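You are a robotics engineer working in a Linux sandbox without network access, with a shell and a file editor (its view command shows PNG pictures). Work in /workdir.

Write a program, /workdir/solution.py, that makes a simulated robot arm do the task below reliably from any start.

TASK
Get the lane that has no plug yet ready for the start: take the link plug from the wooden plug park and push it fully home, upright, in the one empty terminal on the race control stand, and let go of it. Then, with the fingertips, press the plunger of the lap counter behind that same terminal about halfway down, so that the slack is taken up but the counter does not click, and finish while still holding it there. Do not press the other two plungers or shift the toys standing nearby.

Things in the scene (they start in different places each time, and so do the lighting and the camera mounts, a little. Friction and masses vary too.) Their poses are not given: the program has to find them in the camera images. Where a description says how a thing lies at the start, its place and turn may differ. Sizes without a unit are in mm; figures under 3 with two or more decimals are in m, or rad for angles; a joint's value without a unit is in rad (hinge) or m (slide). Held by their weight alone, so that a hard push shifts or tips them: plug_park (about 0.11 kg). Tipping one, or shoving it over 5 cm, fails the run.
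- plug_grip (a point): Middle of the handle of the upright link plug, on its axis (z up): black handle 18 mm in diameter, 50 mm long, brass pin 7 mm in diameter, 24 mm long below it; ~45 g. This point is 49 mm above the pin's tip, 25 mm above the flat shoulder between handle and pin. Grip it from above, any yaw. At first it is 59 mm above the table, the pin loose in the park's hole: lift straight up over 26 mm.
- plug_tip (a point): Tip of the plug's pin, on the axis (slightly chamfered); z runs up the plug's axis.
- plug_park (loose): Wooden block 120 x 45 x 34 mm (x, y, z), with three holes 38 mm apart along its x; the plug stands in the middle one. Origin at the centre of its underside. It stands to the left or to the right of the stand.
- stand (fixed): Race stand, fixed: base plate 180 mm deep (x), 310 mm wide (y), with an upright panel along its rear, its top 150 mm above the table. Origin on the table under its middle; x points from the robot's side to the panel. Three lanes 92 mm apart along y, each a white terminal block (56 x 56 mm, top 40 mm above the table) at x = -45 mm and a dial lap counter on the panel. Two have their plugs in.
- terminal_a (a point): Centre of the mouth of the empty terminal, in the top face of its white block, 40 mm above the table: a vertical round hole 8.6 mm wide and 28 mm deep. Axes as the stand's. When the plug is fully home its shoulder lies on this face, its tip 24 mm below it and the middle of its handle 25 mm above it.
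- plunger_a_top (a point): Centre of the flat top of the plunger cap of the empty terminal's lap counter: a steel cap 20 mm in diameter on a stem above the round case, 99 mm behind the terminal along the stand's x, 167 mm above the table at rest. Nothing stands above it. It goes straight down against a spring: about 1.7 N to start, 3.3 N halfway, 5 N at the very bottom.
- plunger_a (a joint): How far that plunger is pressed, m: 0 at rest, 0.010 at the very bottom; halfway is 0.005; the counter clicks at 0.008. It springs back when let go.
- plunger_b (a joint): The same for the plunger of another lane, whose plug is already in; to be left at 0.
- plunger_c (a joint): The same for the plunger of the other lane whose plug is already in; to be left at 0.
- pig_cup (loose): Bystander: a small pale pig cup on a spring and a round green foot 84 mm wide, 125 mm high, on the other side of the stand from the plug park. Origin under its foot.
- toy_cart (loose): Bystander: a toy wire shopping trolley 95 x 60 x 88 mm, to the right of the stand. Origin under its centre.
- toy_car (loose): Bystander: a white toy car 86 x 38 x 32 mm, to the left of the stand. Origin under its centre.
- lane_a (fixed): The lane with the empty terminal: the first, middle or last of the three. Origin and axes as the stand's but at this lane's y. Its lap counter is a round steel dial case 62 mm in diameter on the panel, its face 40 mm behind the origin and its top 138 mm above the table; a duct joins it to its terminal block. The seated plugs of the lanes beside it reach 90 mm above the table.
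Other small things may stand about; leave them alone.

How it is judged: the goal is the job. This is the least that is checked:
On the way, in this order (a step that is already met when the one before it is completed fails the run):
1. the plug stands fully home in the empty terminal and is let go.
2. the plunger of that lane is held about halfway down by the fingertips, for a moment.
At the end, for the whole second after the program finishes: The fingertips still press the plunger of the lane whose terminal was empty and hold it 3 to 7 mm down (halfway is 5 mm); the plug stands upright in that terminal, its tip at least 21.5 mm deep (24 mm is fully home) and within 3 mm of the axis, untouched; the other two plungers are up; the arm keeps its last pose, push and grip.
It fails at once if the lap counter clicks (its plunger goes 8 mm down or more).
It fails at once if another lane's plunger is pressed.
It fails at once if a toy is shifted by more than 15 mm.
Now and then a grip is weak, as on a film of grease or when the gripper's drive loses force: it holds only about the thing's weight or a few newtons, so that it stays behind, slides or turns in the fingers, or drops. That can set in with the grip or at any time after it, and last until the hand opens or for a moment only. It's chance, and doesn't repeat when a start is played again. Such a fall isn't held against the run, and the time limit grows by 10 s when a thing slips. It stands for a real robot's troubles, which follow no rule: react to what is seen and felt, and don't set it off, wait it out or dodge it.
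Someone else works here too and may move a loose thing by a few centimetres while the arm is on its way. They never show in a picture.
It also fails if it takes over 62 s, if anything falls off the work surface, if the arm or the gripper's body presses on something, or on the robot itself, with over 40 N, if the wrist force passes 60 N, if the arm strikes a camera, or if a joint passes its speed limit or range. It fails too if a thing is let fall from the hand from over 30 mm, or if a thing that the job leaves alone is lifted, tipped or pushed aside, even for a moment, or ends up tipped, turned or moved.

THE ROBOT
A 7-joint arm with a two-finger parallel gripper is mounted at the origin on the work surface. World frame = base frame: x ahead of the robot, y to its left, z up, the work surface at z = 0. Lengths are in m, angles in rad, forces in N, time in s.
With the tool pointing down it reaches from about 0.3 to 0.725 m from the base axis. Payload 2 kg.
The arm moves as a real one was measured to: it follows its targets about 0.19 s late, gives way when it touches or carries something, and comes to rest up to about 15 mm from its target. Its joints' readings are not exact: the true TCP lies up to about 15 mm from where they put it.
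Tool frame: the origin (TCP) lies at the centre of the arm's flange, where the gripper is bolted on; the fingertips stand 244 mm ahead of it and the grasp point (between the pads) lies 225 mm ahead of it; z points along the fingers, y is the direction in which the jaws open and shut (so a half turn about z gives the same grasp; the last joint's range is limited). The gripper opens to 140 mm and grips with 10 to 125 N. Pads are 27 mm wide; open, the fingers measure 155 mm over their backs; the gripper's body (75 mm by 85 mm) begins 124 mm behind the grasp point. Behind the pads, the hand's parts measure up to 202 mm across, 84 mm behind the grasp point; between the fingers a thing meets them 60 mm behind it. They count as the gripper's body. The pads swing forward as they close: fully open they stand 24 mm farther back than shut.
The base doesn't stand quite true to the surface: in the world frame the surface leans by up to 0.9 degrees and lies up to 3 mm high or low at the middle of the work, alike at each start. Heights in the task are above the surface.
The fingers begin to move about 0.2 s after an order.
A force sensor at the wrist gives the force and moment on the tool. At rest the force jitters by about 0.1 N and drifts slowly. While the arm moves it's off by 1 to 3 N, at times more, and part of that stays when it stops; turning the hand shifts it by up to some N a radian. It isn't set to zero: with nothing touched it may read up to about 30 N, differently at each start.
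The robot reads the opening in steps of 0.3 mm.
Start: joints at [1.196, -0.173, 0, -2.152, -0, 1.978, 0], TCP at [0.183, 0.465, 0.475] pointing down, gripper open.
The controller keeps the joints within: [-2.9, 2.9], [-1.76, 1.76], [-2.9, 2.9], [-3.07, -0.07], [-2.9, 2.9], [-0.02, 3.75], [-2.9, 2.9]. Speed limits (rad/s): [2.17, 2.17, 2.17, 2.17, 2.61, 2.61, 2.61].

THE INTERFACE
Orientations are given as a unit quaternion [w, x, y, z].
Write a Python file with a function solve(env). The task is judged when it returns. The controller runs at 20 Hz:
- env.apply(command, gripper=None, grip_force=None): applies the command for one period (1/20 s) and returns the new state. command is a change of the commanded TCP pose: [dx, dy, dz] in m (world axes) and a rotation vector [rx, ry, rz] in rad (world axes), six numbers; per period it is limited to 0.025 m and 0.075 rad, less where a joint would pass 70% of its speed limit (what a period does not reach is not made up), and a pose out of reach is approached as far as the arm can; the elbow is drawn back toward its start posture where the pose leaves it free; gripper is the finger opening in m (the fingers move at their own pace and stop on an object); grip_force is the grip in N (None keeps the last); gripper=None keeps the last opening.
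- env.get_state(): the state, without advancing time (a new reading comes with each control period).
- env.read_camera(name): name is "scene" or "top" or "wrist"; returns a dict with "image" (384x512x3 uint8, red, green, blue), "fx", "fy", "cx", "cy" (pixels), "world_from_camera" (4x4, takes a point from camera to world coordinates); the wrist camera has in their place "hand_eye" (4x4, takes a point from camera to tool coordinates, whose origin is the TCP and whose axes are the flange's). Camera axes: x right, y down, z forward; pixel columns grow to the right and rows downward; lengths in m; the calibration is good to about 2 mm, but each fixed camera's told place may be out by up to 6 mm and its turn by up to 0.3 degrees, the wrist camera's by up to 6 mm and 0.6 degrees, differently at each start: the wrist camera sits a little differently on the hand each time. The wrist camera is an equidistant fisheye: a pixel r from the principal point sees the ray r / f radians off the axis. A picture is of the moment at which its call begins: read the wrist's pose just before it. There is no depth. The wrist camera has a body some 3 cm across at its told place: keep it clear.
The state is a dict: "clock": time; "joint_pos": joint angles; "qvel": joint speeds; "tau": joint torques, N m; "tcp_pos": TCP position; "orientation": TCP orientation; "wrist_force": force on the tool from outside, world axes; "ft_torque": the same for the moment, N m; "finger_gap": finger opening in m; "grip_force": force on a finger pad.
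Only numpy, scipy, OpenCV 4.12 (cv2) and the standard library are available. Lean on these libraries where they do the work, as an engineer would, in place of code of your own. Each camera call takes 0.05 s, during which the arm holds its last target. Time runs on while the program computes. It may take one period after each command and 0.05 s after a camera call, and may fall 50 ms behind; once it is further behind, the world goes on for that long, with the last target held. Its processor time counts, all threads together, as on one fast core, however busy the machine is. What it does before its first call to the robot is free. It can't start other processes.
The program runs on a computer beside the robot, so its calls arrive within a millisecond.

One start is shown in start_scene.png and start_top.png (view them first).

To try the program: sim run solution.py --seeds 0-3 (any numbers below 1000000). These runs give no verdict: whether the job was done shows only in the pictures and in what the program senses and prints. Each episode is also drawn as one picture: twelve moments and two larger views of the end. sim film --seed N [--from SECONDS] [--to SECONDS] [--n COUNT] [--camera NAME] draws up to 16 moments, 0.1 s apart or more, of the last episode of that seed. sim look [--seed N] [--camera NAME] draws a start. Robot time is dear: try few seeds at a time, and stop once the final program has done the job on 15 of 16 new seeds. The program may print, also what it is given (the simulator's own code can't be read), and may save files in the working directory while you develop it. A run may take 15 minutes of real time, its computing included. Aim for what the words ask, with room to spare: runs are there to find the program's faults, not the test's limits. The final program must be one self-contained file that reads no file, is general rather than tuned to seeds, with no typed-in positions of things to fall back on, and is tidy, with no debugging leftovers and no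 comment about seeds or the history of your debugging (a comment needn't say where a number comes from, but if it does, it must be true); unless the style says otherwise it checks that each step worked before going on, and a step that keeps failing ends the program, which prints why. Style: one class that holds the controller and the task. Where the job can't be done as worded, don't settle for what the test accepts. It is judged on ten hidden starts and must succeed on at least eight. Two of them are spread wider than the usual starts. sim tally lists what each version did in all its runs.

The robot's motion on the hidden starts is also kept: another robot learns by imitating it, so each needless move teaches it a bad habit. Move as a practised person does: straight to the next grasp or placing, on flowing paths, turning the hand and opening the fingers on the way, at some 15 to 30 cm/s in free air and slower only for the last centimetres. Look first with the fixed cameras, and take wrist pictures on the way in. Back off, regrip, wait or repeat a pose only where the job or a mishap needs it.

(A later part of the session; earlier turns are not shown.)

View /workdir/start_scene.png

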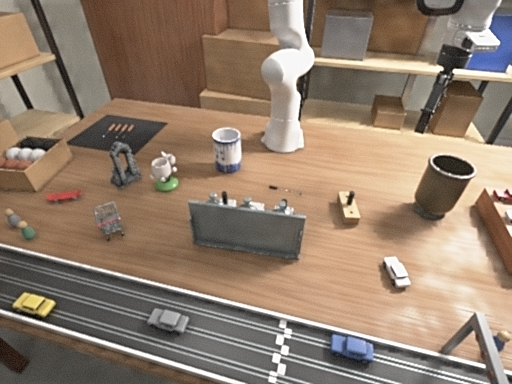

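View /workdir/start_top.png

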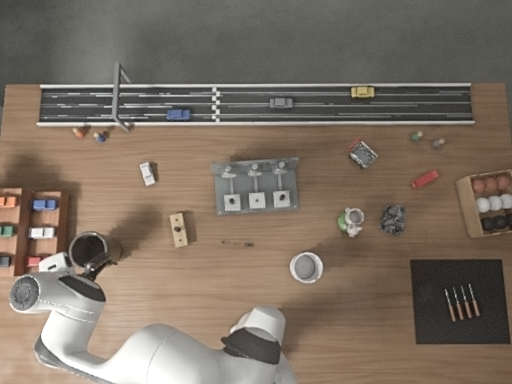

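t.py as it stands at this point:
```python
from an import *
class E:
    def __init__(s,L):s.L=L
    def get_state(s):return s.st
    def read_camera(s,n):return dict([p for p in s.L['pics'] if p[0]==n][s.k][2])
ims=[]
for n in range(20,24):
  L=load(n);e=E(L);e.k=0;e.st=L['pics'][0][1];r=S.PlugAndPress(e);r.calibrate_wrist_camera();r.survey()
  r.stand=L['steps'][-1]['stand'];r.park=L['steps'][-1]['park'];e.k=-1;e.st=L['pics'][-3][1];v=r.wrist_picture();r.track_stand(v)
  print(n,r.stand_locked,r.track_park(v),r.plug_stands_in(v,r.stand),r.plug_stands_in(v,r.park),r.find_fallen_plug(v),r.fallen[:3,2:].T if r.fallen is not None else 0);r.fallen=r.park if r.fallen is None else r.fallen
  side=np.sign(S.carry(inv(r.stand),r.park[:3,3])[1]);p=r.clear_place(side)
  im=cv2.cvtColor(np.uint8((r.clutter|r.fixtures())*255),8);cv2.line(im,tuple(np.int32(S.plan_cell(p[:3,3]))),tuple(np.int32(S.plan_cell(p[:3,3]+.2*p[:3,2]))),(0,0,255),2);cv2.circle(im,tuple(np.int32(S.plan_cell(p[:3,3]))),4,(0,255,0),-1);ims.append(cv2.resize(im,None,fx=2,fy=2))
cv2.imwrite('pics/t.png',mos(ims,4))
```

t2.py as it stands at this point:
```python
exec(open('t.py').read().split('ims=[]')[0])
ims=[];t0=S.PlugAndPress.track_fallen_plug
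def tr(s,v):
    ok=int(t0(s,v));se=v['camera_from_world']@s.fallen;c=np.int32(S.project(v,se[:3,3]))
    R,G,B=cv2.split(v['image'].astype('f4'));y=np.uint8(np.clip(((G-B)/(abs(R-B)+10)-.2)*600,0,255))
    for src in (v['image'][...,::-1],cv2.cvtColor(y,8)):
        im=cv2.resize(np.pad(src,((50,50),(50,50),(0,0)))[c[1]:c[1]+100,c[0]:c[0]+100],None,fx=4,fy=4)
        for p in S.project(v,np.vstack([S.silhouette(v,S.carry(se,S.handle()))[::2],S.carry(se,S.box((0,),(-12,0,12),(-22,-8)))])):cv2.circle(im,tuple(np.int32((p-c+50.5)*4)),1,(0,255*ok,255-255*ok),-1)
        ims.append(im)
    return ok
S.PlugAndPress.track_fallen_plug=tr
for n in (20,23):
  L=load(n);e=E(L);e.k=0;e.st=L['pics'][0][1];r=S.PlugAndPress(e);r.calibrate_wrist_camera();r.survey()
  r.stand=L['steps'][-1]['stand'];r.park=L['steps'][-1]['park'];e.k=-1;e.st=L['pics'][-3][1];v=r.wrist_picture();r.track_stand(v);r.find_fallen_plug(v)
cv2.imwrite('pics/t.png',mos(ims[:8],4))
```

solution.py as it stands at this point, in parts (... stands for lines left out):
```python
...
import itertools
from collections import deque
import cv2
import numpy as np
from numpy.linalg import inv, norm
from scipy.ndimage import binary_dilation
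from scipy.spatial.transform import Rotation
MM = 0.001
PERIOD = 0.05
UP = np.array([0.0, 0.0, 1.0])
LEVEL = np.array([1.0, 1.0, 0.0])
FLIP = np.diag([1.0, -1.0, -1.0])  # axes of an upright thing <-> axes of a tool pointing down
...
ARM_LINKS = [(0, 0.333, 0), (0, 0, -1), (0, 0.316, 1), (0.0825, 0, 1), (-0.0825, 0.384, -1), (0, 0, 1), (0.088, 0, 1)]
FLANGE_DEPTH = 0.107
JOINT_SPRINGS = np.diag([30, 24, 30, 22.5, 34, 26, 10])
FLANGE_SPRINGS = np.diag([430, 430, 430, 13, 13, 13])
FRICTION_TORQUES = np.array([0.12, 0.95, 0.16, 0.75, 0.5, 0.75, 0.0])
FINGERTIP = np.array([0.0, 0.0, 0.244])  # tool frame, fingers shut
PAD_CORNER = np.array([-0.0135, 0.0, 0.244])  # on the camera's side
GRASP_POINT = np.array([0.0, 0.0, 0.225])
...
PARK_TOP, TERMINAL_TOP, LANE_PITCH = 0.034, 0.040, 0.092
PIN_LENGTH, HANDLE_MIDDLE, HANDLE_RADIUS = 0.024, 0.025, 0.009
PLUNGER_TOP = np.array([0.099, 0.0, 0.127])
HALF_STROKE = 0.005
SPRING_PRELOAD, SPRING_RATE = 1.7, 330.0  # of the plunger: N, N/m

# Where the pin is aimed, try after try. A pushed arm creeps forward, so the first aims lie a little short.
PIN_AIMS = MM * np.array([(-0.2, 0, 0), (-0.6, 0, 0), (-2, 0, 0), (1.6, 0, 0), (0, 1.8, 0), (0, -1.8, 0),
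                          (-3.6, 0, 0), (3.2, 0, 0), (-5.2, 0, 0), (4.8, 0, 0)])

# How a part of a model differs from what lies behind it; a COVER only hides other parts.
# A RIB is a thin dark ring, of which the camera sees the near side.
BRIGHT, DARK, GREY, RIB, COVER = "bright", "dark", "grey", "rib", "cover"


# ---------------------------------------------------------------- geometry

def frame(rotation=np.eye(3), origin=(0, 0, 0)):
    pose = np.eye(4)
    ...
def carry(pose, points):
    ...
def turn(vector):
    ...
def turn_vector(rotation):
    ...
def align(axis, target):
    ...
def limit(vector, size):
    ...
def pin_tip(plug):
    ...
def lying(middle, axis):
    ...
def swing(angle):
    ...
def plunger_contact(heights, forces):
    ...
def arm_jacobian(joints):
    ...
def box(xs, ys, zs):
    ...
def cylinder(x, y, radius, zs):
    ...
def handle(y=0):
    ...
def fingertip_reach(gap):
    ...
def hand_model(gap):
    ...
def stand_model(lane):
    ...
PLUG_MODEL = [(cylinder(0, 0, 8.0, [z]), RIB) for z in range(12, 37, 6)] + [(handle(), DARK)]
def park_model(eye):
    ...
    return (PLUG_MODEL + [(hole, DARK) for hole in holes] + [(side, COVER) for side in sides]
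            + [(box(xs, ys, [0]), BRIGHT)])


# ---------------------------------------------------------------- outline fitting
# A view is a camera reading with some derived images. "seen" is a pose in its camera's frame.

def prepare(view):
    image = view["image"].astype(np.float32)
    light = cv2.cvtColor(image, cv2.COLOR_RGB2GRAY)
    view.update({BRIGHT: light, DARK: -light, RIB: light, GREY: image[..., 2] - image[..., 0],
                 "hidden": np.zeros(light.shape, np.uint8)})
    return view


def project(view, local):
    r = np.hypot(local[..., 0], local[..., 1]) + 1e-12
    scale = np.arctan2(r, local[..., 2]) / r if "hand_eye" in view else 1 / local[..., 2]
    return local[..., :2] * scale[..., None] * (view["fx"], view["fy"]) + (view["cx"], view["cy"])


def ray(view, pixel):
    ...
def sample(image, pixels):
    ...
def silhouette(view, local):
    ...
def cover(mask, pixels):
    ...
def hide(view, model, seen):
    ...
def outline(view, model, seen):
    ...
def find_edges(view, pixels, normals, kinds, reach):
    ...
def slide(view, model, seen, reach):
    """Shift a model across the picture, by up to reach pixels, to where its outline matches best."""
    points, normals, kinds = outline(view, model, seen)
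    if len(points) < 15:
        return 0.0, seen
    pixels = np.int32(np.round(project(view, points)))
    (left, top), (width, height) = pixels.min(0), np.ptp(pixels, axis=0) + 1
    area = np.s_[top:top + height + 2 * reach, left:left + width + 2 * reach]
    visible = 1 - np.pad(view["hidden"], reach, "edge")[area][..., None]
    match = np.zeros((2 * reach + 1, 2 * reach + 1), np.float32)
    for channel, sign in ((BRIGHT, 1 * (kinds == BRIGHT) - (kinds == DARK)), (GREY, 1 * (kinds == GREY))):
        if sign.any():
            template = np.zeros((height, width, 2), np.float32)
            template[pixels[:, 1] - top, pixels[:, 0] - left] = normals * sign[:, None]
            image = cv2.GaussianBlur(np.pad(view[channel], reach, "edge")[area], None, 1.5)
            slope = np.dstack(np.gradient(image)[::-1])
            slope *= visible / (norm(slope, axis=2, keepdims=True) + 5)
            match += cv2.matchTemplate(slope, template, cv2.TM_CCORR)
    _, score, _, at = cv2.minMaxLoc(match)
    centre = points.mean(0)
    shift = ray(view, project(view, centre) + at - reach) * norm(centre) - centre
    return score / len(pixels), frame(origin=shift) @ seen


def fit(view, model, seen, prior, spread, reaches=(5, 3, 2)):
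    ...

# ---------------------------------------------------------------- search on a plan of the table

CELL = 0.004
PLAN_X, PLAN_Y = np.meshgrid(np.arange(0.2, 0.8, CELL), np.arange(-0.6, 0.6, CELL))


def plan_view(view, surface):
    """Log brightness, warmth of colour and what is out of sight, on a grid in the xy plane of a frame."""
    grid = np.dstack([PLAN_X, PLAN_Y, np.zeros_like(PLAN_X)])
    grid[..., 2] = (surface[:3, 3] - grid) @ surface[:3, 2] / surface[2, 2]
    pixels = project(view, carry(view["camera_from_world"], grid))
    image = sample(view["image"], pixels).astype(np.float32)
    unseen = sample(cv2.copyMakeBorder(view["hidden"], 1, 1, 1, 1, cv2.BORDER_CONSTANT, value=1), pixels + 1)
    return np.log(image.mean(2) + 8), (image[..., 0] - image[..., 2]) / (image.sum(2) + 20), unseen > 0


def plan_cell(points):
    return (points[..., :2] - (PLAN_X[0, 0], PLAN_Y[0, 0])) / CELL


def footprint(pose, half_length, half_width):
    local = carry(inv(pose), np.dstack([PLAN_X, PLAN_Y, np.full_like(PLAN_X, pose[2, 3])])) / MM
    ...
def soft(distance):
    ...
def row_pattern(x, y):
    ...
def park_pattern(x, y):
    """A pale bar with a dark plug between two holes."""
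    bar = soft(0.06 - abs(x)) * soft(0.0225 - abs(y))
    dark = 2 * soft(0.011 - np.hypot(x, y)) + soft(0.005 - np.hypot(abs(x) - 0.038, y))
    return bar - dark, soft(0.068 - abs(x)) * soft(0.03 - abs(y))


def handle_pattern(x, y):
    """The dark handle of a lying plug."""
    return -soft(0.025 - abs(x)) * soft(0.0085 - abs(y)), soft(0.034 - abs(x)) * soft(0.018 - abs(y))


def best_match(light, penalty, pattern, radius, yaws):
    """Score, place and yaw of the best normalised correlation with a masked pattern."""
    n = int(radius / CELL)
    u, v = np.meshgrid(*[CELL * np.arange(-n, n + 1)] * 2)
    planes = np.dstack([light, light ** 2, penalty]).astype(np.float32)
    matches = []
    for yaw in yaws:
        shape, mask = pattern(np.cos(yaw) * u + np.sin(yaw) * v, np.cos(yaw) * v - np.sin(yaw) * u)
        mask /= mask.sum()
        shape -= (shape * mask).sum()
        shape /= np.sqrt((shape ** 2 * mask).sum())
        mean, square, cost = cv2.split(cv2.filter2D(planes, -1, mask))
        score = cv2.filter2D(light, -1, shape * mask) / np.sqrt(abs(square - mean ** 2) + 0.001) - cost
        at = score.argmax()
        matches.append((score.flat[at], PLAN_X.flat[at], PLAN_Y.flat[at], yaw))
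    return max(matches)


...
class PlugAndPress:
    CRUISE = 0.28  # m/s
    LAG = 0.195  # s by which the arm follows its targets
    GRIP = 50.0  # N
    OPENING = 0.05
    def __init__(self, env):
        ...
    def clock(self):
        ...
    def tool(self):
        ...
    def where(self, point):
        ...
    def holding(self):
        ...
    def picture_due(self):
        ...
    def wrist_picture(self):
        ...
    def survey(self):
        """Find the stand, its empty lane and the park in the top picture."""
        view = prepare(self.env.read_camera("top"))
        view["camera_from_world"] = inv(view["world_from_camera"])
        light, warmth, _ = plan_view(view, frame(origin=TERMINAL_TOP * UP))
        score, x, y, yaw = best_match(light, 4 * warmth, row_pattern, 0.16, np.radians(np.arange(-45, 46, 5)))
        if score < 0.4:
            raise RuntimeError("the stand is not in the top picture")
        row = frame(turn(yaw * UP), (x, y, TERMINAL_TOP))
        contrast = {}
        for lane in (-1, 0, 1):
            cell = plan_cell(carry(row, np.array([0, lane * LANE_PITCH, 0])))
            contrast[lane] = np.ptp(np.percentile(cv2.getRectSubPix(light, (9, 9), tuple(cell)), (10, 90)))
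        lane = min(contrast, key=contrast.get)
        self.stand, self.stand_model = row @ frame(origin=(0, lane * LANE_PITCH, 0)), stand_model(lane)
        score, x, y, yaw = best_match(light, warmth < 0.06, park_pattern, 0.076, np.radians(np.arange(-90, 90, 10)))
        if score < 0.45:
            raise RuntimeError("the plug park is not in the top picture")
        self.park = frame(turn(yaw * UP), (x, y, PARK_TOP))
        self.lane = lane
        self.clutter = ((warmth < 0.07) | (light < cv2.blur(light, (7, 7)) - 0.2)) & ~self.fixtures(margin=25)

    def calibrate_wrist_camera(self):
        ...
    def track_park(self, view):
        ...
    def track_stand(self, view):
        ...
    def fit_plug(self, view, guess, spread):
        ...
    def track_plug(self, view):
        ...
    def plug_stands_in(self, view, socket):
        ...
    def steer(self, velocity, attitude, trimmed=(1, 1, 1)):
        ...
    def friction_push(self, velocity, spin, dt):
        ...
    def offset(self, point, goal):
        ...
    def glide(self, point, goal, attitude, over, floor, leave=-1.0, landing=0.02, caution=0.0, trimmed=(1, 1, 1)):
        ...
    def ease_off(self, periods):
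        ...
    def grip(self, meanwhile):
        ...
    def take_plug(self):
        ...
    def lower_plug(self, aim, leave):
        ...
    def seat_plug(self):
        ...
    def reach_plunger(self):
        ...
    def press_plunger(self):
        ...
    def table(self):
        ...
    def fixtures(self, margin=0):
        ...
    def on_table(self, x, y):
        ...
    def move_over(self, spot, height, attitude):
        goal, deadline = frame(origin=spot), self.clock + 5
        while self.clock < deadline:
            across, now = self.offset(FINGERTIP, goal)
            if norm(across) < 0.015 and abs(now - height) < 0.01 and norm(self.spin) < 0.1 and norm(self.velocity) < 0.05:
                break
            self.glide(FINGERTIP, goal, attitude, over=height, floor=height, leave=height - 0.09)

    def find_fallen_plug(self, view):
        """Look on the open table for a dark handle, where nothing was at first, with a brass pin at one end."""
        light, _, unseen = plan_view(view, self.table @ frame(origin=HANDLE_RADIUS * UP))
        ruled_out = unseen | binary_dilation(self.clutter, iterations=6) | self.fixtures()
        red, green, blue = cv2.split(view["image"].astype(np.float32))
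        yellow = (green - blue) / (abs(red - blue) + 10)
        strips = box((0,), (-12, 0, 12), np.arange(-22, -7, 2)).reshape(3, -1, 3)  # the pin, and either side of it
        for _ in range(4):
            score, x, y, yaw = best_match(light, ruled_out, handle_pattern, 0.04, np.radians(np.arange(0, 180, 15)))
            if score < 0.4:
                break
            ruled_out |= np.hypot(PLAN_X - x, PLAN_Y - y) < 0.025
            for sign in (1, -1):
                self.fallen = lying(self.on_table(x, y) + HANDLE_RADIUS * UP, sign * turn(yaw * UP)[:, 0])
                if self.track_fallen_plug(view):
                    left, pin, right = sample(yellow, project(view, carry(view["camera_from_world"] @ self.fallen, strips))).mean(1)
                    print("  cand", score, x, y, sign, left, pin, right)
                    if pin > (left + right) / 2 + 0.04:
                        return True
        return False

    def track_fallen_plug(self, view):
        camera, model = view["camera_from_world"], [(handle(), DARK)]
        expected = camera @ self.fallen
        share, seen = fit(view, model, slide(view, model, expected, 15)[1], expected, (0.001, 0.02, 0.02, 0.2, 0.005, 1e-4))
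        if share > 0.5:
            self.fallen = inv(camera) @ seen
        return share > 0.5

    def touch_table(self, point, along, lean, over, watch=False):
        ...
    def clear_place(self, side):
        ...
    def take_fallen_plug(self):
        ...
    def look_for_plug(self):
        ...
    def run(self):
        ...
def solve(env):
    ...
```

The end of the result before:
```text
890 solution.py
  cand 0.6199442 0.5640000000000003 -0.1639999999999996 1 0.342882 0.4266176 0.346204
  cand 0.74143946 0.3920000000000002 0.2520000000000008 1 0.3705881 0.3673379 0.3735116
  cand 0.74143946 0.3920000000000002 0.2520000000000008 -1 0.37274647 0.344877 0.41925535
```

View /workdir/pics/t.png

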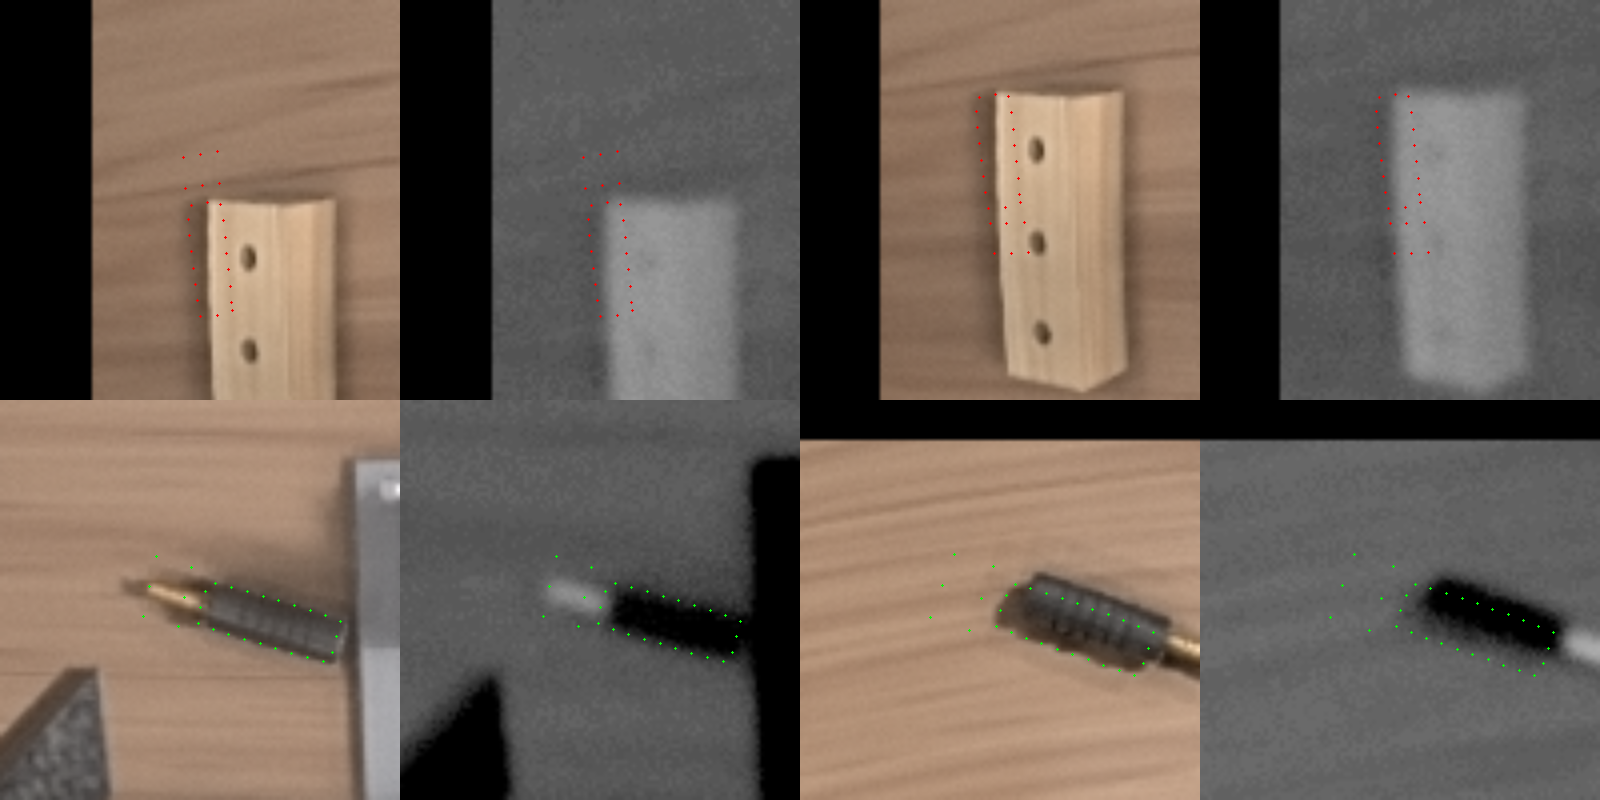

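```bash
cd /workdir; python3 - <<'E'
s=open('solution.py').read()
def rep(a,b):
    global s
    assert s.count(a)==1,(a,s.count(a)); s=s.replace(a,b)
rep('''# A RIB is a thin dark ring, of which the camera sees the near side.
BRIGHT, DARK, GREY, RIB, COVER = "bright", "dark", "grey", "rib", "cover"''','''# A RIB is a thin dark ring, of which the near side is used. GREY and DULL are two measures of
# being less wood-coloured; DULL takes no notice of shadows.
BRIGHT, DARK, GREY, DULL, RIB, COVER = "bright", "dark", "grey", "dull", "rib", "cover"''')
a=s.index("def prepare");b=s.index("def project")
s=s[:a]+'''def prepare(view):
    image = view["image"].astype(np.float32)
    light, (red, green, blue) = cv2.cvtColor(image, cv2.COLOR_RGB2GRAY), cv2.split(image)
    view.update({BRIGHT: light, DARK: -light, RIB: light, GREY: blue - red,
                 DULL: 400 * (blue - green) / (abs(red - blue) + 10), "hidden": np.zeros(light.shape, np.uint8)})
    return view


'''+s[b:]
a=s.index("def plan_view");b=s.index("def plan_cell")
s=s[:a]+'''def plan_pixels(view, surface):
    """Where the plan's cells appear in a picture if they lie in the xy plane of a frame."""
    grid = np.dstack([PLAN_X, PLAN_Y, np.zeros_like(PLAN_X)])
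    grid[..., 2] = (surface[:3, 3] - grid) @ surface[:3, 2] / surface[2, 2]
    return project(view, carry(view["camera_from_world"], grid))


'''+s[b:]
rep('''        light, warmth, _ = plan_view(view, frame(origin=TERMINAL_TOP * UP))
''','''        image = sample(view["image"], plan_pixels(view, frame(origin=TERMINAL_TOP * UP))).astype(np.float32)
        light, warmth = np.log(image.mean(2) + 8), (image[..., 0] - image[..., 2]) / (image.sum(2) + 20)
''')
rep('view = prepare(self.env.read_camera("top"))','view = self.env.read_camera("top")')
a=s.index("def handle_pattern");b=s.index("def best_match")
s=s[:a]+'''def lying_pattern(x, y):
    """In dullness: the handle of a lying plug, with the brass pin towards -x."""
    handle_area, pin = soft(0.025 - abs(x)) * soft(0.009 - abs(y)), soft(0.011 - abs(x + 0.038)) * soft(0.0035 - abs(y))
    return handle_area - 0.6 * pin, soft(0.041 - abs(x + 0.012)) * soft(0.016 - abs(y))


'''+s[b:]
a=s.index("    def find_fallen_plug");b=s.index("    def track_fallen_plug")
s=s[:a]+'''    def find_fallen_plug(self, view):
        """Look on the open table, where nothing was at first, for a black handle with a brass pin."""
        pixels = plan_pixels(view, self.table @ frame(origin=HANDLE_RADIUS * UP))
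        unseen = sample(np.pad(view["hidden"], 1, constant_values=1), pixels + 1) > 0
        ruled_out = unseen | binary_dilation(self.clutter, iterations=5) | self.fixtures()
        dullness = sample(view[DULL], pixels) / 400
        score, x, y, yaw = best_match(dullness, ruled_out, lying_pattern, 0.056, np.radians(np.arange(0, 360, 12)))
        print("fallen", score, x, y, yaw)
        self.fallen = lying(self.on_table(x, y) + HANDLE_RADIUS * UP, turn(yaw * UP)[:, 0])
        return score > 0.6 and self.track_fallen_plug(view)

'''+s[b:]
rep('''        camera, model = view["camera_from_world"], [(handle(), DARK)]
        expected = camera @ self.fallen
        share, seen = fit(view, model, slide(view, model, expected, 15)[1], expected, (0.001, 0.02, 0.02, 0.2, 0.005, 1e-4))
        if share > 0.5:
            self.fallen = inv(camera) @ seen
        return share > 0.5
''','''        camera, model = view["camera_from_world"], [(handle(), DULL)]
        expected = camera @ self.fallen
        seen = slide(view, model, expected, 15)[1]
        share, seen = fit(view, model, seen, expected, (0.001, 0.02, 0.02, 0.2, 0.005, 1e-4), (5, 4, 3))
        if share > 0.4:
            self.fallen = inv(camera) @ seen
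        return share > 0.4
''')
rep("    for channel, sign in ((BRIGHT, 1 * (kinds == BRIGHT) - (kinds == DARK)), (GREY, 1 * (kinds == GREY))):","    signs = {BRIGHT: 1 * (kinds == BRIGHT) - (kinds == DARK), GREY: kinds == GREY, DULL: kinds == DULL}\n    for channel, sign in signs.items():")
open('solution.py','w').write(s)
E
python3 t.py; python3 t2.py; cat solution.py
```

View /workdir/pics/t.png

```text
fallen 0.7786311 0.5680000000000003 -0.15599999999999958 1.2566370614359172
20 True False False False False [[ 0.31  0.95  0.  ]
 [ 0.56 -0.18  0.01]]
fallen 0.5969102 0.7200000000000004 0.19600000000000073 5.026548245743669
21 True True False False False [[ 0.31 -0.95  0.  ]
 [ 0.71  0.22  0.01]]
fallen 0.6128866 0.4040000000000002 0.44000000000000095 0.6283185307179586
22 True False False False False [[0.81 0.59 0.  ]
 [0.38 0.43 0.01]]
fallen 0.86720216 0.3880000000000002 0.2600000000000008 4.1887902047863905
23 True True False False False [[-0.5  -0.87  0.  ]
 [ 0.4   0.28  0.01]]
fallen 0.7786311 0.5680000000000003 -0.15599999999999958 1.2566370614359172
fallen 0.86720216 0.3880000000000002 0.2600000000000008 4.1887902047863905
"""Seat the link plug in the empty terminal, then hold that lane's plunger half down.

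The top camera gives rough places. The wrist camera, calibrated on the finger pads, then tracks
the park, the stand and the held plug by fitting their outlines while the hand moves in.
"""
import itertools
from collections import deque

import cv2
import numpy as np
from numpy.linalg import inv, norm
from scipy.ndimage import binary_dilation
from scipy.spatial.transform import Rotation

MM = 0.001
PERIOD = 0.05
UP = np.array([0.0, 0.0, 1.0])
LEVEL = np.array([1.0, 1.0, 0.0])
FLIP = np.diag([1.0, -1.0, -1.0])  # axes of an upright thing <-> axes of a tool pointing down

# The arm's links (length, depth, quarter turns of twist), its springs, and the joint friction to make up for.
ARM_LINKS = [(0, 0.333, 0), (0, 0, -1), (0, 0.316, 1), (0.0825, 0, 1), (-0.0825, 0.384, -1), (0, 0, 1), (0.088, 0, 1)]
FLANGE_DEPTH = 0.107
JOINT_SPRINGS = np.diag([30, 24, 30, 22.5, 34, 26, 10])
FLANGE_SPRINGS = np.diag([430, 430, 430, 13, 13, 13])
FRICTION_TORQUES = np.array([0.12, 0.95, 0.16, 0.75, 0.5, 0.75, 0.0])

FINGERTIP = np.array([0.0, 0.0, 0.244])  # tool frame, fingers shut
PAD_CORNER = np.array([-0.0135, 0.0, 0.244])  # on the camera's side
GRASP_POINT = np.array([0.0, 0.0, 0.225])

# Origins: the plug's at its shoulder, the park's and the stand's at the mouth of the plug's hole.
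PARK_TOP, TERMINAL_TOP, LANE_PITCH = 0.034, 0.040, 0.092
PIN_LENGTH, HANDLE_MIDDLE, HANDLE_RADIUS = 0.024, 0.025, 0.009
PLUNGER_TOP = np.array([0.099, 0.0, 0.127])
HALF_STROKE = 0.005
SPRING_PRELOAD, SPRING_RATE = 1.7, 330.0  # of the plunger: N, N/m

# Where the pin is aimed, try after try. A pushed arm creeps forward, so the first aims lie a little short.
PIN_AIMS = MM * np.array([(-0.2, 0, 0), (-0.6, 0, 0), (-2, 0, 0), (1.6, 0, 0), (0, 1.8, 0), (0, -1.8, 0),
                          (-3.6, 0, 0), (3.2, 0, 0), (-5.2, 0, 0), (4.8, 0, 0)])

# How a part of a model differs from what lies behind it; a COVER only hides other parts.
# A RIB is a thin dark ring, of which the near side is used. GREY and DULL are two measures of
# being less wood-coloured; DULL takes no notice of shadows.
BRIGHT, DARK, GREY, DULL, RIB, COVER = "bright", "dark", "grey", "dull", "rib", "cover"


# ---------------------------------------------------------------- geometry

def frame(rotation=np.eye(3), origin=(0, 0, 0)):
    pose = np.eye(4)
    pose[:3, :3], pose[:3, 3] = rotation, origin
    return pose


def carry(pose, points):
    return points @ pose[:3, :3].T + pose[:3, 3]


def turn(vector):
    return cv2.Rodrigues(np.asarray(vector, float))[0]


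def turn_vector(rotation):
    return Rotation.from_matrix(rotation).as_rotvec()


def align(axis, target):
    """The shortest rotation that takes one direction to another."""
    return Rotation.align_vectors(target, axis)[0].as_matrix()


def limit(vector, size):
    return vector * min(1.0, size / (norm(vector) + 1e-12))


def pin_tip(plug):
    return carry(plug, -PIN_LENGTH * UP)


def lying(middle, axis):
    """Pose of a plug on its side, from the middle of its handle and the level direction of its top."""
    return frame(np.column_stack([UP, np.cross(axis, UP), axis]), middle - HANDLE_MIDDLE * axis)


def swing(angle):
    """A turn of the plug about the jaws' axis through the middle of its handle."""
    return frame(turn((0, angle, 0)), HANDLE_MIDDLE * UP) @ frame(origin=-HANDLE_MIDDLE * UP)


def plunger_contact(heights, forces):
    """The height of the cap's top and the sensor's zero that best explain the forces felt on the way down."""
    tops = np.linspace(-0.005, 0.005, 101)
    depths = tops[:, None] - heights
    zeros = forces - (SPRING_PRELOAD + SPRING_RATE * depths) * np.clip(depths / 0.0005, 0, 1)
    best = np.argmin(zeros.var(1) * len(forces) / 0.4 ** 2 + (tops / 0.002) ** 2)
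    return tops[best], zeros[best].mean()


def arm_jacobian(joints):
    """Flange velocity and spin per joint speed."""
    pose, axes, pivots = np.eye(4), [], []
    for (length, depth, twist), angle in zip(ARM_LINKS, joints):
        pose = pose @ frame(turn((twist * np.pi / 2, 0, 0)), (length, 0, 0)) @ frame(turn(angle * UP), depth * UP)
        axes.append(pose[:3, 2])
        pivots.append(pose[:3, 3])
    flange = carry(pose, FLANGE_DEPTH * UP)
    return np.hstack([np.cross(axes, flange - pivots), axes]).T


# ---------------------------------------------------------------- models: convex parts, front to back

def box(xs, ys, zs):
    return MM * np.array(list(itertools.product(xs, ys, zs)), float)


def cylinder(x, y, radius, zs):
    angles = np.linspace(0, 2 * np.pi, 24, endpoint=False)
    return MM * np.array([(x + radius * np.cos(a), y + radius * np.sin(a), z) for z in zs for a in angles])


def handle(y=0):
    return np.vstack([cylinder(0, y, 8.0, (0, 50)), cylinder(0, y, 8.6, (12, 36))])


def fingertip_reach(gap):
    """How far the fingertips stand ahead of the flange; they swing back as the jaws open."""
    return 0.144 + np.sqrt(0.1 ** 2 - (gap / 2 - 0.005) ** 2)


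def hand_model(gap):
    half, tip = gap / 2 / MM, fingertip_reach(gap) / MM
    links = [np.vstack([box((-18, 18), (side * (half + 4), side * (half + 20)), [tip - 58]),
                        box((-14, 14), [side * (half + 36)], [tip - 70]),
                        box((-20, 20), (side * 12, side * 75), [100])]) for side in (-1, 1)]
    pads = [box((-12.8, 12.8), (side * half, side * (half + 6.5)), (tip - 65, tip)) for side in (-1, 1)]
    return [(link, COVER) for link in links] + [(pad, DARK) for pad in pads]


def stand_model(lane):
    ys = [LANE_PITCH / MM * (k - lane) for k in (-1, 0, 1)]
    sides = (ys[1] - 154.7, ys[1] + 154.7)
    panel, plate = box((85, 140), sides, (-40, 125)), box((-40, 135), sides, (-40, -34))
    ducts = [box((31, 90), (y - 6, y + 6), (-34, -24)) for y in ys]
    screws = [cylinder(x, y + dy, 2.5, [0]) for y in ys for x in (-22, 22) for dy in (-22, 22)]
    blocks = [box((-28, 28), (y - 28, y + 28), zs) for y in ys for zs in ([0], (-34, 0))]
    return ([(panel, COVER)] + [(handle(y), DARK) for y in ys if y] + [(duct, COVER) for duct in ducts]
            + [(cylinder(0, 0, 7.6, [0]), RIB), (cylinder(0, 0, 4.3, [0]), DARK)] + [(screw, DARK) for screw in screws]
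            + [(block, BRIGHT) for block in blocks] + [(plate, GREY)])


PLUG_MODEL = [(cylinder(0, 0, 8.0, [z]), RIB) for z in range(12, 37, 6)] + [(handle(), DARK)]


def park_model(eye):
    """The top face, less those edges beyond which a side face of like colour shows to the eye."""
    xs, ys, zs = (-60, 60), (-22.5, 22.5), (-34, 0)
    sides = ([box([x], ys, zs) for x in xs if eye[0] / MM / x > 1]
             + [box(xs, [y], zs) for y in ys if eye[1] / MM / y > 1])
    holes = [cylinder(x, 0, 4.3, [0]) for x in (-38, 38)]
    return (PLUG_MODEL + [(hole, DARK) for hole in holes] + [(side, COVER) for side in sides]
            + [(box(xs, ys, [0]), BRIGHT)])


# ---------------------------------------------------------------- outline fitting
# A view is a camera reading with some derived images. "seen" is a pose in its camera's frame.

def prepare(view):
    image = view["image"].astype(np.float32)
    light, (red, green, blue) = cv2.cvtColor(image, cv2.COLOR_RGB2GRAY), cv2.split(image)
    view.update({BRIGHT: light, DARK: -light, RIB: light, GREY: blue - red,
                 DULL: 400 * (blue - green) / (abs(red - blue) + 10), "hidden": np.zeros(light.shape, np.uint8)})
    return view


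def project(view, local):
    r = np.hypot(local[..., 0], local[..., 1]) + 1e-12
    scale = np.arctan2(r, local[..., 2]) / r if "hand_eye" in view else 1 / local[..., 2]
    return local[..., :2] * scale[..., None] * (view["fx"], view["fy"]) + (view["cx"], view["cy"])


def ray(view, pixel):
    offset = (pixel - (view["cx"], view["cy"])) / (view["fx"], view["fy"])
    r = norm(offset) + 1e-12
    angle = r if "hand_eye" in view else np.arctan(r)
    return np.append(offset / r * np.sin(angle), np.cos(angle))


def sample(image, pixels):
    return cv2.remap(image, pixels.astype(np.float32), None, cv2.INTER_LINEAR, borderMode=cv2.BORDER_REPLICATE)


def silhouette(view, local):
    """Points a few pixels apart round the outline of a convex part."""
    flat = local[:, :2] / np.maximum(local[:, 2:], 0.01)
    hull = cv2.convexHull(flat.astype(np.float32), returnPoints=False)[:, 0]
    corners = local[np.append(hull, hull[0])]
    along = np.append(0, np.cumsum(norm(np.diff(project(view, corners), axis=0), axis=1)))
    at = np.linspace(0, along[-1], int(np.clip(along[-1] / 2, 12, 120)), endpoint=False)
    return np.column_stack([np.interp(at, along, c) for c in corners.T])


def cover(mask, pixels):
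    polygon = [np.int32(np.round(pixels))]
    cv2.fillPoly(mask, polygon, 1)
    cv2.polylines(mask, polygon, True, 1, 3)


def hide(view, model, seen):
    for corners, _ in model:
        cover(view["hidden"], project(view, silhouette(view, carry(seen, corners))))


def outline(view, model, seen):
    """The visible outline points of a model, their outward image normals and their kinds."""
    hidden = view["hidden"].copy()
    points, normals, kinds = [], [], []
    for corners, kind in model:
        local = silhouette(view, carry(seen, corners))
        pixels = project(view, local)
        if kind != COVER:
            ahead = np.roll(pixels, -1, 0) - pixels
            ahead /= norm(ahead, axis=1, keepdims=True) + 1e-9
            tangent = ahead + np.roll(ahead, 1, 0)
            size = norm(tangent, axis=1)  # 2 along a straight edge, less at a corner
            u, v = np.int32(np.round(pixels)).T
            keep = (size > 1.9) & (u > 4) & (v > 4) & (u < hidden.shape[1] - 5) & (v < hidden.shape[0] - 5)
            keep[keep] = hidden[v[keep], u[keep]] == 0
            if kind == RIB:
                spokes, sight = local - local.mean(0), local.mean(0)
                facing = -spokes @ sight
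                keep &= facing > 0.7 * facing.max()
            points.append(local[keep])
            normals.append(tangent[keep, ::-1] * (-1, 1) / size[keep, None])
            kinds += [kind] * keep.sum()
        if kind != RIB:
            cover(hidden, pixels)
    return np.vstack(points), np.vstack(normals), np.array(kinds)


def find_edges(view, pixels, normals, kinds, reach):
    """Offset along each normal to the steepest edge of the right kind, and a weight for it."""
    steps = np.arange(-reach - 1.5, reach + 1.6, 0.5)
    lines = pixels[:, None] + steps[:, None] * normals[:, None]
    profile = np.zeros(lines.shape[:2], np.float32)
    for kind in set(kinds):
        profile[kinds == kind] = sample(view[kind], lines[kinds == kind])
    slope = cv2.filter2D(profile, -1, np.float32([[-1, -1.5, 0, 1.5, 1]]) / 3.5)[:, 2:-2]
    line = cv2.filter2D(profile, -1, np.float32([[1, 0, 0, -2, 0, 0, 1]]) / 2)[:, 2:-2]
    slope[kinds == RIB] = (line * (abs(steps[2:-2]) <= 1.5))[kinds == RIB]
    peak = slope[:, 1:-1].argmax(1) + 1
    a, b, c = (slope[np.arange(len(peak)), peak + k] for k in (-1, 0, 1))
    found = (b >= a) & (b >= c) & (b > 5)
    offset = steps[peak + 2] + 0.25 * (a - c) / np.minimum(a - 2 * b + c, -1e-6)
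    return offset * found, found * np.minimum(b / 20, 1)


def slide(view, model, seen, reach):
    """Shift a model across the picture, by up to reach pixels, to where its outline matches best."""
    points, normals, kinds = outline(view, model, seen)
    if len(points) < 15:
        return 0.0, seen
    pixels = np.int32(np.round(project(view, points)))
    (left, top), (width, height) = pixels.min(0), np.ptp(pixels, axis=0) + 1
    area = np.s_[top:top + height + 2 * reach, left:left + width + 2 * reach]
    visible = 1 - np.pad(view["hidden"], reach, "edge")[area][..., None]
    match = np.zeros((2 * reach + 1, 2 * reach + 1), np.float32)
    signs = {BRIGHT: 1 * (kinds == BRIGHT) - (kinds == DARK), GREY: kinds == GREY, DULL: kinds == DULL}
    for channel, sign in signs.items():
        if sign.any():
            template = np.zeros((height, width, 2), np.float32)
            template[pixels[:, 1] - top, pixels[:, 0] - left] = normals * sign[:, None]
            image = cv2.GaussianBlur(np.pad(view[channel], reach, "edge")[area], None, 1.5)
            slope = np.dstack(np.gradient(image)[::-1])
            slope *= visible / (norm(slope, axis=2, keepdims=True) + 5)
            match += cv2.matchTemplate(slope, template, cv2.TM_CCORR)
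    _, score, _, at = cv2.minMaxLoc(match)
    centre = points.mean(0)
    shift = ray(view, project(view, centre) + at - reach) * norm(centre) - centre
    return score / len(pixels), frame(origin=shift) @ seen


def fit(view, model, seen, prior, spread, reaches=(5, 3, 2)):
    """Refine a pose on the picture's edges; returns the share of the outline found, and the pose.

    spread is how far the pose may stray from the prior along and about the model's axes.
    A seventh unknown takes up the glare by which bright things look larger than they are.
    """
    stiffness = np.diag(1 / np.square([*spread, 0.15]))
    for reach in reaches:
        points, normals, kinds = outline(view, model, seen)
        if len(points) < 6:
            return 0.0, seen
        pixels = project(view, points)
        offset, strength = find_edges(view, pixels, normals, kinds, reach)
        axes = seen[:3, :3].T
        motions = [*axes, *(np.cross(axis, points - seen[:3, 3]) for axis in axes)]
        slopes = [((project(view, points + 1e-5 * m) - pixels) * normals).sum(1) / 1e-5 for m in motions]
        jacobian = np.column_stack(slopes + [1.0 * (kinds == DARK) - (kinds == BRIGHT)])
        away = inv(seen) @ prior
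        pull = stiffness @ np.r_[away[:3, 3], turn_vector(away[:3, :3]), 0]
        miss = offset
        for width in np.geomspace(reach / 2, 0.5, 5):
            weighted = jacobian.T * (2 * strength / (1 + (miss / width) ** 2))
            step = np.linalg.solve(weighted @ jacobian + stiffness, weighted @ offset + pull)
            miss = offset - jacobian @ step
        seen = seen @ frame(turn(step[3:6]), step[:3])
    return np.mean((strength > 0) & (abs(miss) < 0.8)), seen


# ---------------------------------------------------------------- search on a plan of the table

CELL = 0.004
PLAN_X, PLAN_Y = np.meshgrid(np.arange(0.2, 0.8, CELL), np.arange(-0.6, 0.6, CELL))
< truncated lines 330-616 >
...))

    def grip(self, meanwhile):
        """Close the fingers; returns whether they hold the handle firmly."""
        self.opening, deadline = 0.0, self.clock + 0.6
        while self.state["grip_force"] < 0.5 * self.GRIP and self.clock < deadline:
            meanwhile()
        return self.holding and self.state["grip_force"] >= 0.5 * self.GRIP

    # ------------------------------------------------------------ task

    def take_plug(self):
        """Grip the plug where it stands in the park; returns whether it is held."""
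        self.opening = self.OPENING
        seen_at, deadline = -np.inf, self.clock + 10
        while True:
            goal = self.park @ frame(origin=(HANDLE_MIDDLE + 0.001) * UP)
            attitude = align(self.stand[:3, 2], self.park[:3, 2]) @ self.stand[:3, :3] @ FLIP
            across, height = self.offset(GRASP_POINT, goal)
            sure = self.clock - seen_at < 0.7 and self.state["finger_gap"] > 0.04
            if sure and norm(across) < 0.0025 and height < 0.004:
                break
            if self.clock > deadline:
                raise RuntimeError("could not bring the hand to the plug")
            if norm(across) < 0.2 and self.picture_due() and self.track_park(self.wrist_picture()):
                seen_at = self.clock
            self.glide(GRASP_POINT, goal, attitude, over=0.2, floor=0.0 if sure else 0.09, landing=0.04)
        if not self.grip(lambda: self.glide(GRASP_POINT, goal, attitude, over=0.2, floor=0.0, trimmed=LEVEL)):
            return False
        view = self.wrist_picture()
        self.track_park(view)
        if not self.stand_locked:
            self.stand[:3, :3] = attitude @ FLIP
        shoulder = carry(inv(self.tool), self.park[:3, 3]) * (1, 0, 1)
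        self.plug_share, self.plug = self.fit_plug(view, frame(FLIP, shoulder), (0.001, 0.0003, 1e-4, 0.003, 0.003, 1e-4))
        self.lean, self.grip_faltered = np.eye(3), False
        return True

    def lower_plug(self, aim, leave):
        """Bring the pin down the hole's axis, shifted by aim, until it stops.

        Returns the height of its tip over the mouth, or None if the plug is lost on the way.
        """
        deadline, heights, rest = self.clock + 10, deque(maxlen=8), self.forces[-1]
        while self.holding:
            tip, goal = pin_tip(self.plug), self.stand @ frame(self.lean) @ frame(origin=aim)
            across, height = self.offset(tip, goal)
            miss = norm(across)
            if height > 0.002:
                rest = np.median(self.forces)
            if miss < 0.03:
                leave = -1.0
                heights.append(height)
                home = height < 0.003 - PIN_LENGTH and min(self.forces[-1], self.forces[-2]) > rest + 2.5
                pressing = (self.where(FINGERTIP) - self.place)[2] > 0.006
                if home or (pressing and len(heights) == heights.maxlen and np.ptp(heights) < 0.0015):
                    return height
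            if self.clock > deadline:
                raise RuntimeError("could not bring the plug to the terminal")
            if self.picture_due():
                view = self.wrist_picture()
                self.track_plug(view)
                if miss < 0.2:
                    self.track_stand(view)
            if height > -0.002:
                floor = max(height - 0.012, -0.02) if height < 0.006 else -0.02
                landing = np.interp(miss, (0.0008, 0.003), (0.016, 0.004)) if height > 0 else 0.016
                floor = floor if self.stand_locked else 0.07
            else:
                floor, landing = max(height - 0.016, -0.01 - PIN_LENGTH), 0.04
            self.glide(tip, goal, goal[:3, :3] @ self.plug[:3, :3].T, over=0.08, floor=floor, leave=leave,
                       landing=landing, caution=min(2.5 * miss, 0.01),
                       trimmed=(height > -0.004, height > -0.004, height > 0.004))
        return None

    def seat_plug(self):
        """Push the held plug home and let go; returns False if it is lost first."""
        leave = 0.02
        for aim in PIN_AIMS:
            height = self.lower_plug(aim, leave)
            if height is None:
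                return False
            if height < 0.008 - PIN_LENGTH:
                self.ease_off(1)
                self.opening = 0.036
                self.ease_off(5)
                return True
            print("The pin stopped short of home; lifting it to try again.")
            leave, deadline = -1.0, self.clock + 2
            while self.offset(pin_tip(self.plug), self.stand)[1] < 0.004 and self.clock < deadline:
                self.glide(pin_tip(self.plug), self.stand, self.attitude, over=0.011, floor=0.011, trimmed=(0, 0, 0))
        raise RuntimeError("the pin does not find the hole")

    def reach_plunger(self):
        """Rise from the terminal and come in over its plunger; returns whether the plug was seen in place."""
        seated, leave, deadline = False, -0.04, self.clock + 8
        while True:
            goal = self.stand @ frame(origin=PLUNGER_TOP)
            across, height = self.offset(FINGERTIP, goal)
            if height > -0.05 and not seated:
                return False
            if height > -0.07 and seated and norm(turn_vector(self.lean)) < 1 or height > -0.04:
                self.opening = 0.0
            if norm(across) < 0.005 and 0 < height < 0.012:
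                return True
            if self.clock > deadline:
                raise RuntimeError("could not bring the fingertips to the plunger")
            if self.picture_due():
                view = self.wrist_picture()
                seated = seated or self.plug_stands_in(view, self.stand)
                hide(view, [(handle(), COVER)], view["camera_from_world"] @ self.stand)
                self.track_stand(view)
            attitude = self.stand[:3, :3] @ FLIP if height > -0.06 else self.attitude
            self.glide(FINGERTIP, goal, attitude, over=0.035, floor=-HALF_STROKE,
                       leave=leave if norm(across) > 0.02 else -1.0, landing=0.012)

    def press_plunger(self):
        """Sink onto the cap, feel where it begins to resist, and stop half a stroke below that."""
        goal = self.stand @ frame(origin=PLUNGER_TOP)
        felt, deadline = [], self.clock + 5
        while True:
            height = self.offset(FINGERTIP, goal)[1]
            felt.append((height, self.forces[-1]))
            top, rest = plunger_contact(*np.transpose(felt))
            if top - height > HALF_STROKE - 0.0004:
                break
            if self.clock > deadline:
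                raise RuntimeError("the plunger does not go down")
            self.glide(FINGERTIP, goal, self.attitude, over=0.035, floor=top - HALF_STROKE - 0.0006, landing=0.012)
        for _ in range(8):
            self.steer(np.zeros(3), self.attitude, trimmed=(0, 0, 0))
        depth, force = top - self.offset(FINGERTIP, goal)[1], np.median(list(self.forces)[-5:]) - rest
        report = f"plunger {depth / MM:.1f} mm down against {force:.1f} N"
        if abs(depth - HALF_STROKE) > 0.0018 or not 1.7 < force < 5:
            raise RuntimeError(report + ", which is not halfway")
        print("Plug seated;", report)

    # ------------------------------------------------------------ after a slip

    @property
    def table(self):
        return self.stand @ frame(origin=-TERMINAL_TOP * UP)

    def fixtures(self, margin=0):
        """The stand and the park on the plan of the table."""
        middle = self.stand @ frame(origin=(0.05, -self.lane * LANE_PITCH, 0))
        return footprint(middle, 90 + margin, 155 + margin) | footprint(self.park, 60 + margin, 22 + margin)

    def on_table(self, x, y):
        origin, normal = self.table[:3, 3], self.table[:3, 2]
        return np.array([x, y, origin[2] - 0.3 * (np.array([x, y]) - origin[:2]) @ normal[:2]])

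    def move_over(self, spot, height, attitude):
        goal, deadline = frame(origin=spot), self.clock + 5
        while self.clock < deadline:
            across, now = self.offset(FINGERTIP, goal)
            if norm(across) < 0.015 and abs(now - height) < 0.01 and norm(self.spin) < 0.1 and norm(self.velocity) < 0.05:
                break
            self.glide(FINGERTIP, goal, attitude, over=height, floor=height, leave=height - 0.09)

    def find_fallen_plug(self, view):
        """Look on the open table, where nothing was at first, for a black handle with a brass pin."""
        pixels = plan_pixels(view, self.table @ frame(origin=HANDLE_RADIUS * UP))
        unseen = sample(np.pad(view["hidden"], 1, constant_values=1), pixels + 1) > 0
        ruled_out = unseen | binary_dilation(self.clutter, iterations=5) | self.fixtures()
        dullness = sample(view[DULL], pixels) / 400
        score, x, y, yaw = best_match(dullness, ruled_out, lying_pattern, 0.056, np.radians(np.arange(0, 360, 12)))
        print("fallen", score, x, y, yaw)
        self.fallen = lying(self.on_table(x, y) + HANDLE_RADIUS * UP, turn(yaw * UP)[:, 0])
        return score > 0.6 and self.track_fallen_plug(view)

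    def track_fallen_plug(self, view):
        camera, model = view["camera_from_world"], [(handle(), DULL)]
        expected = camera @ self.fallen
        seen = slide(view, model, expected, 15)[1]
        share, seen = fit(view, model, seen, expected, (0.001, 0.02, 0.02, 0.2, 0.005, 1e-4), (5, 4, 3))
        if share > 0.4:
            self.fallen = inv(camera) @ seen
        return share > 0.4

    def touch_table(self, point, along, lean, over, watch=False):
        """Come down until a point of the tool meets the table beside the lying plug, along its axis.

        lean is the angle between the fingers and the plug's axis.
        """
        deadline, heights = self.clock + 10, deque(maxlen=6)
        while self.clock < deadline:
            spot = carry(self.fallen, np.array([-HANDLE_RADIUS, 0, along]))
            goal = frame(origin=spot)
            across, height = self.offset(point, goal)
            heights.append(height)
            near = norm(across) < 0.01 and height < 0.015
            if near and np.ptp(heights) < 0.001 and (self.where(FINGERTIP) - self.place)[2] > 0.006:
                return self.ease_off(4)
            if watch and height > 0.02 and norm(across) < 0.1 and self.picture_due():
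                self.track_fallen_plug(self.wrist_picture())
            outward = spot * LEVEL / norm(spot[:2])
            axis = -self.fallen[:3, 2]
            bearing = np.arctan2(np.cross(outward, axis)[2], outward @ axis)
            reachable = turn((np.clip(bearing, -2.5, 2.5) - bearing) * UP) @ self.fallen[:3, :3]
            attitude = align(UP, self.table[:3, 2]) @ reachable @ turn((0, lean, 0)) @ FLIP
            self.glide(point, goal, attitude, over=over, floor=max(height - 0.011, -0.025) if near else 0.0, leave=0.05 if norm(across) > 0.03 else -1.0,
                       landing=0.025, caution=0.006, trimmed=(1, 1, not near))
        raise RuntimeError("the fingertips do not find the table by the fallen plug")

    def clear_place(self, side):
        """A pose to lay the plug in, near where it is, with room for the hand to lean over its top end."""
        blocked = self.clutter | self.fixtures()
        room = CELL * cv2.distanceTransform(np.uint8(~blocked), cv2.DIST_L2, 5)
        spots = np.dstack([PLAN_X, PLAN_Y])
        radius = norm(spots, axis=2)
        axes = side * np.dstack([PLAN_Y, -PLAN_X]) / radius[..., None]
        margin = np.min([sample(room, plan_cell(spots + out * axes)) - need
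                         for out, need in ((-0.03, 0.03), (0, 0.05), (0.1, 0.06), (0.2, 0.06))], axis=0)
        score = np.minimum(margin, 0.02) - 0.05 * norm(spots - self.fallen[:2, 3], axis=2)
        score[(radius < 0.38) | (radius > 0.6) | (abs(PLAN_Y) > 0.4)] = -np.inf
        best = np.unravel_index(score.argmax(), score.shape)
        if margin[best] < -0.01:
            raise RuntimeError("no room on the table to stand the fallen plug up")
        return lying(self.on_table(*spots[best]) + HANDLE_RADIUS * UP, np.append(axes[best], 0))

    def take_fallen_plug(self):
        """Grip the lying plug with the hand at 45 degrees, so that leaning the other way stands it up."""
        self.opening = 0.044
        self.touch_table(FINGERTIP, HANDLE_MIDDLE, np.pi / 2, over=0.2, watch=True)
        if not self.grip(lambda: self.ease_off(1)):
            return False
        side = np.sign(carry(inv(self.stand), self.park[:3, 3])[1])  # the tall toy stands on the other side
        self.fallen = self.clear_place(side)
        self.touch_table(FINGERTIP, HANDLE_MIDDLE, np.pi / 2, over=0.2)
        if not self.holding:
            return False
        self.fallen = lying(self.where(FINGERTIP) + HANDLE_RADIUS * UP, self.fallen[:3, 2])
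        self.opening = 0.044
        self.ease_off(6)
        self.touch_table(PAD_CORNER, HANDLE_MIDDLE + 0.002, np.pi / 4, over=0.025)
        if not self.grip(lambda: self.ease_off(1)):
            return False
        rotation = FLIP @ turn((0, -np.pi / 4, 0))
        guess = frame(rotation, PAD_CORNER + rotation @ (HANDLE_RADIUS - 0.0005, 0, -HANDLE_MIDDLE - 0.002))
        self.plug, self.plug_share, self.lean = guess, 0.0, turn(side * np.pi / 2 * UP)
        self.grip_faltered = True
        return True

    def look_for_plug(self):
        """Open the hand and look where the plug went; returns the way to take it, or None if it fell home."""
        self.opening = self.OPENING
        self.ease_off(7)
        here = self.where(FINGERTIP)
        for ahead, height in ((0.0, 0.13), (0.1, 0.24), (-0.08, 0.24)):
            spot = limit(here * LEVEL + ahead * self.stand[:3, 0] * LEVEL, 0.66)
            self.opening = 0.12 if ahead else self.OPENING
            self.move_over(spot, max(height, here[2]), self.stand[:3, :3] @ FLIP)
            view = self.wrist_picture()
            self.track_stand(view)
            self.track_park(view)
            if self.stand_locked and self.plug_stands_in(view, self.stand):
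                return None
            if self.plug_stands_in(view, self.park):
                return self.take_plug
            if self.find_fallen_plug(view):
                return self.take_fallen_plug
        raise RuntimeError("the plug slipped from the hand and is not to be seen where it can be gripped")

    def run(self):
        self.calibrate_wrist_camera()
        self.survey()
        take = self.take_plug
        for _ in range(4):
            if (take is None or (take() and self.seat_plug())) and self.reach_plunger():
                return self.press_plunger()
            print("The grip on the plug failed; looking for it.")
            take = self.look_for_plug()
        raise RuntimeError("the plug keeps slipping from the hand")


def solve(env):
    try:
        PlugAndPress(env).run()
    except RuntimeError as reason:
        print("Stopped:", reason)
```

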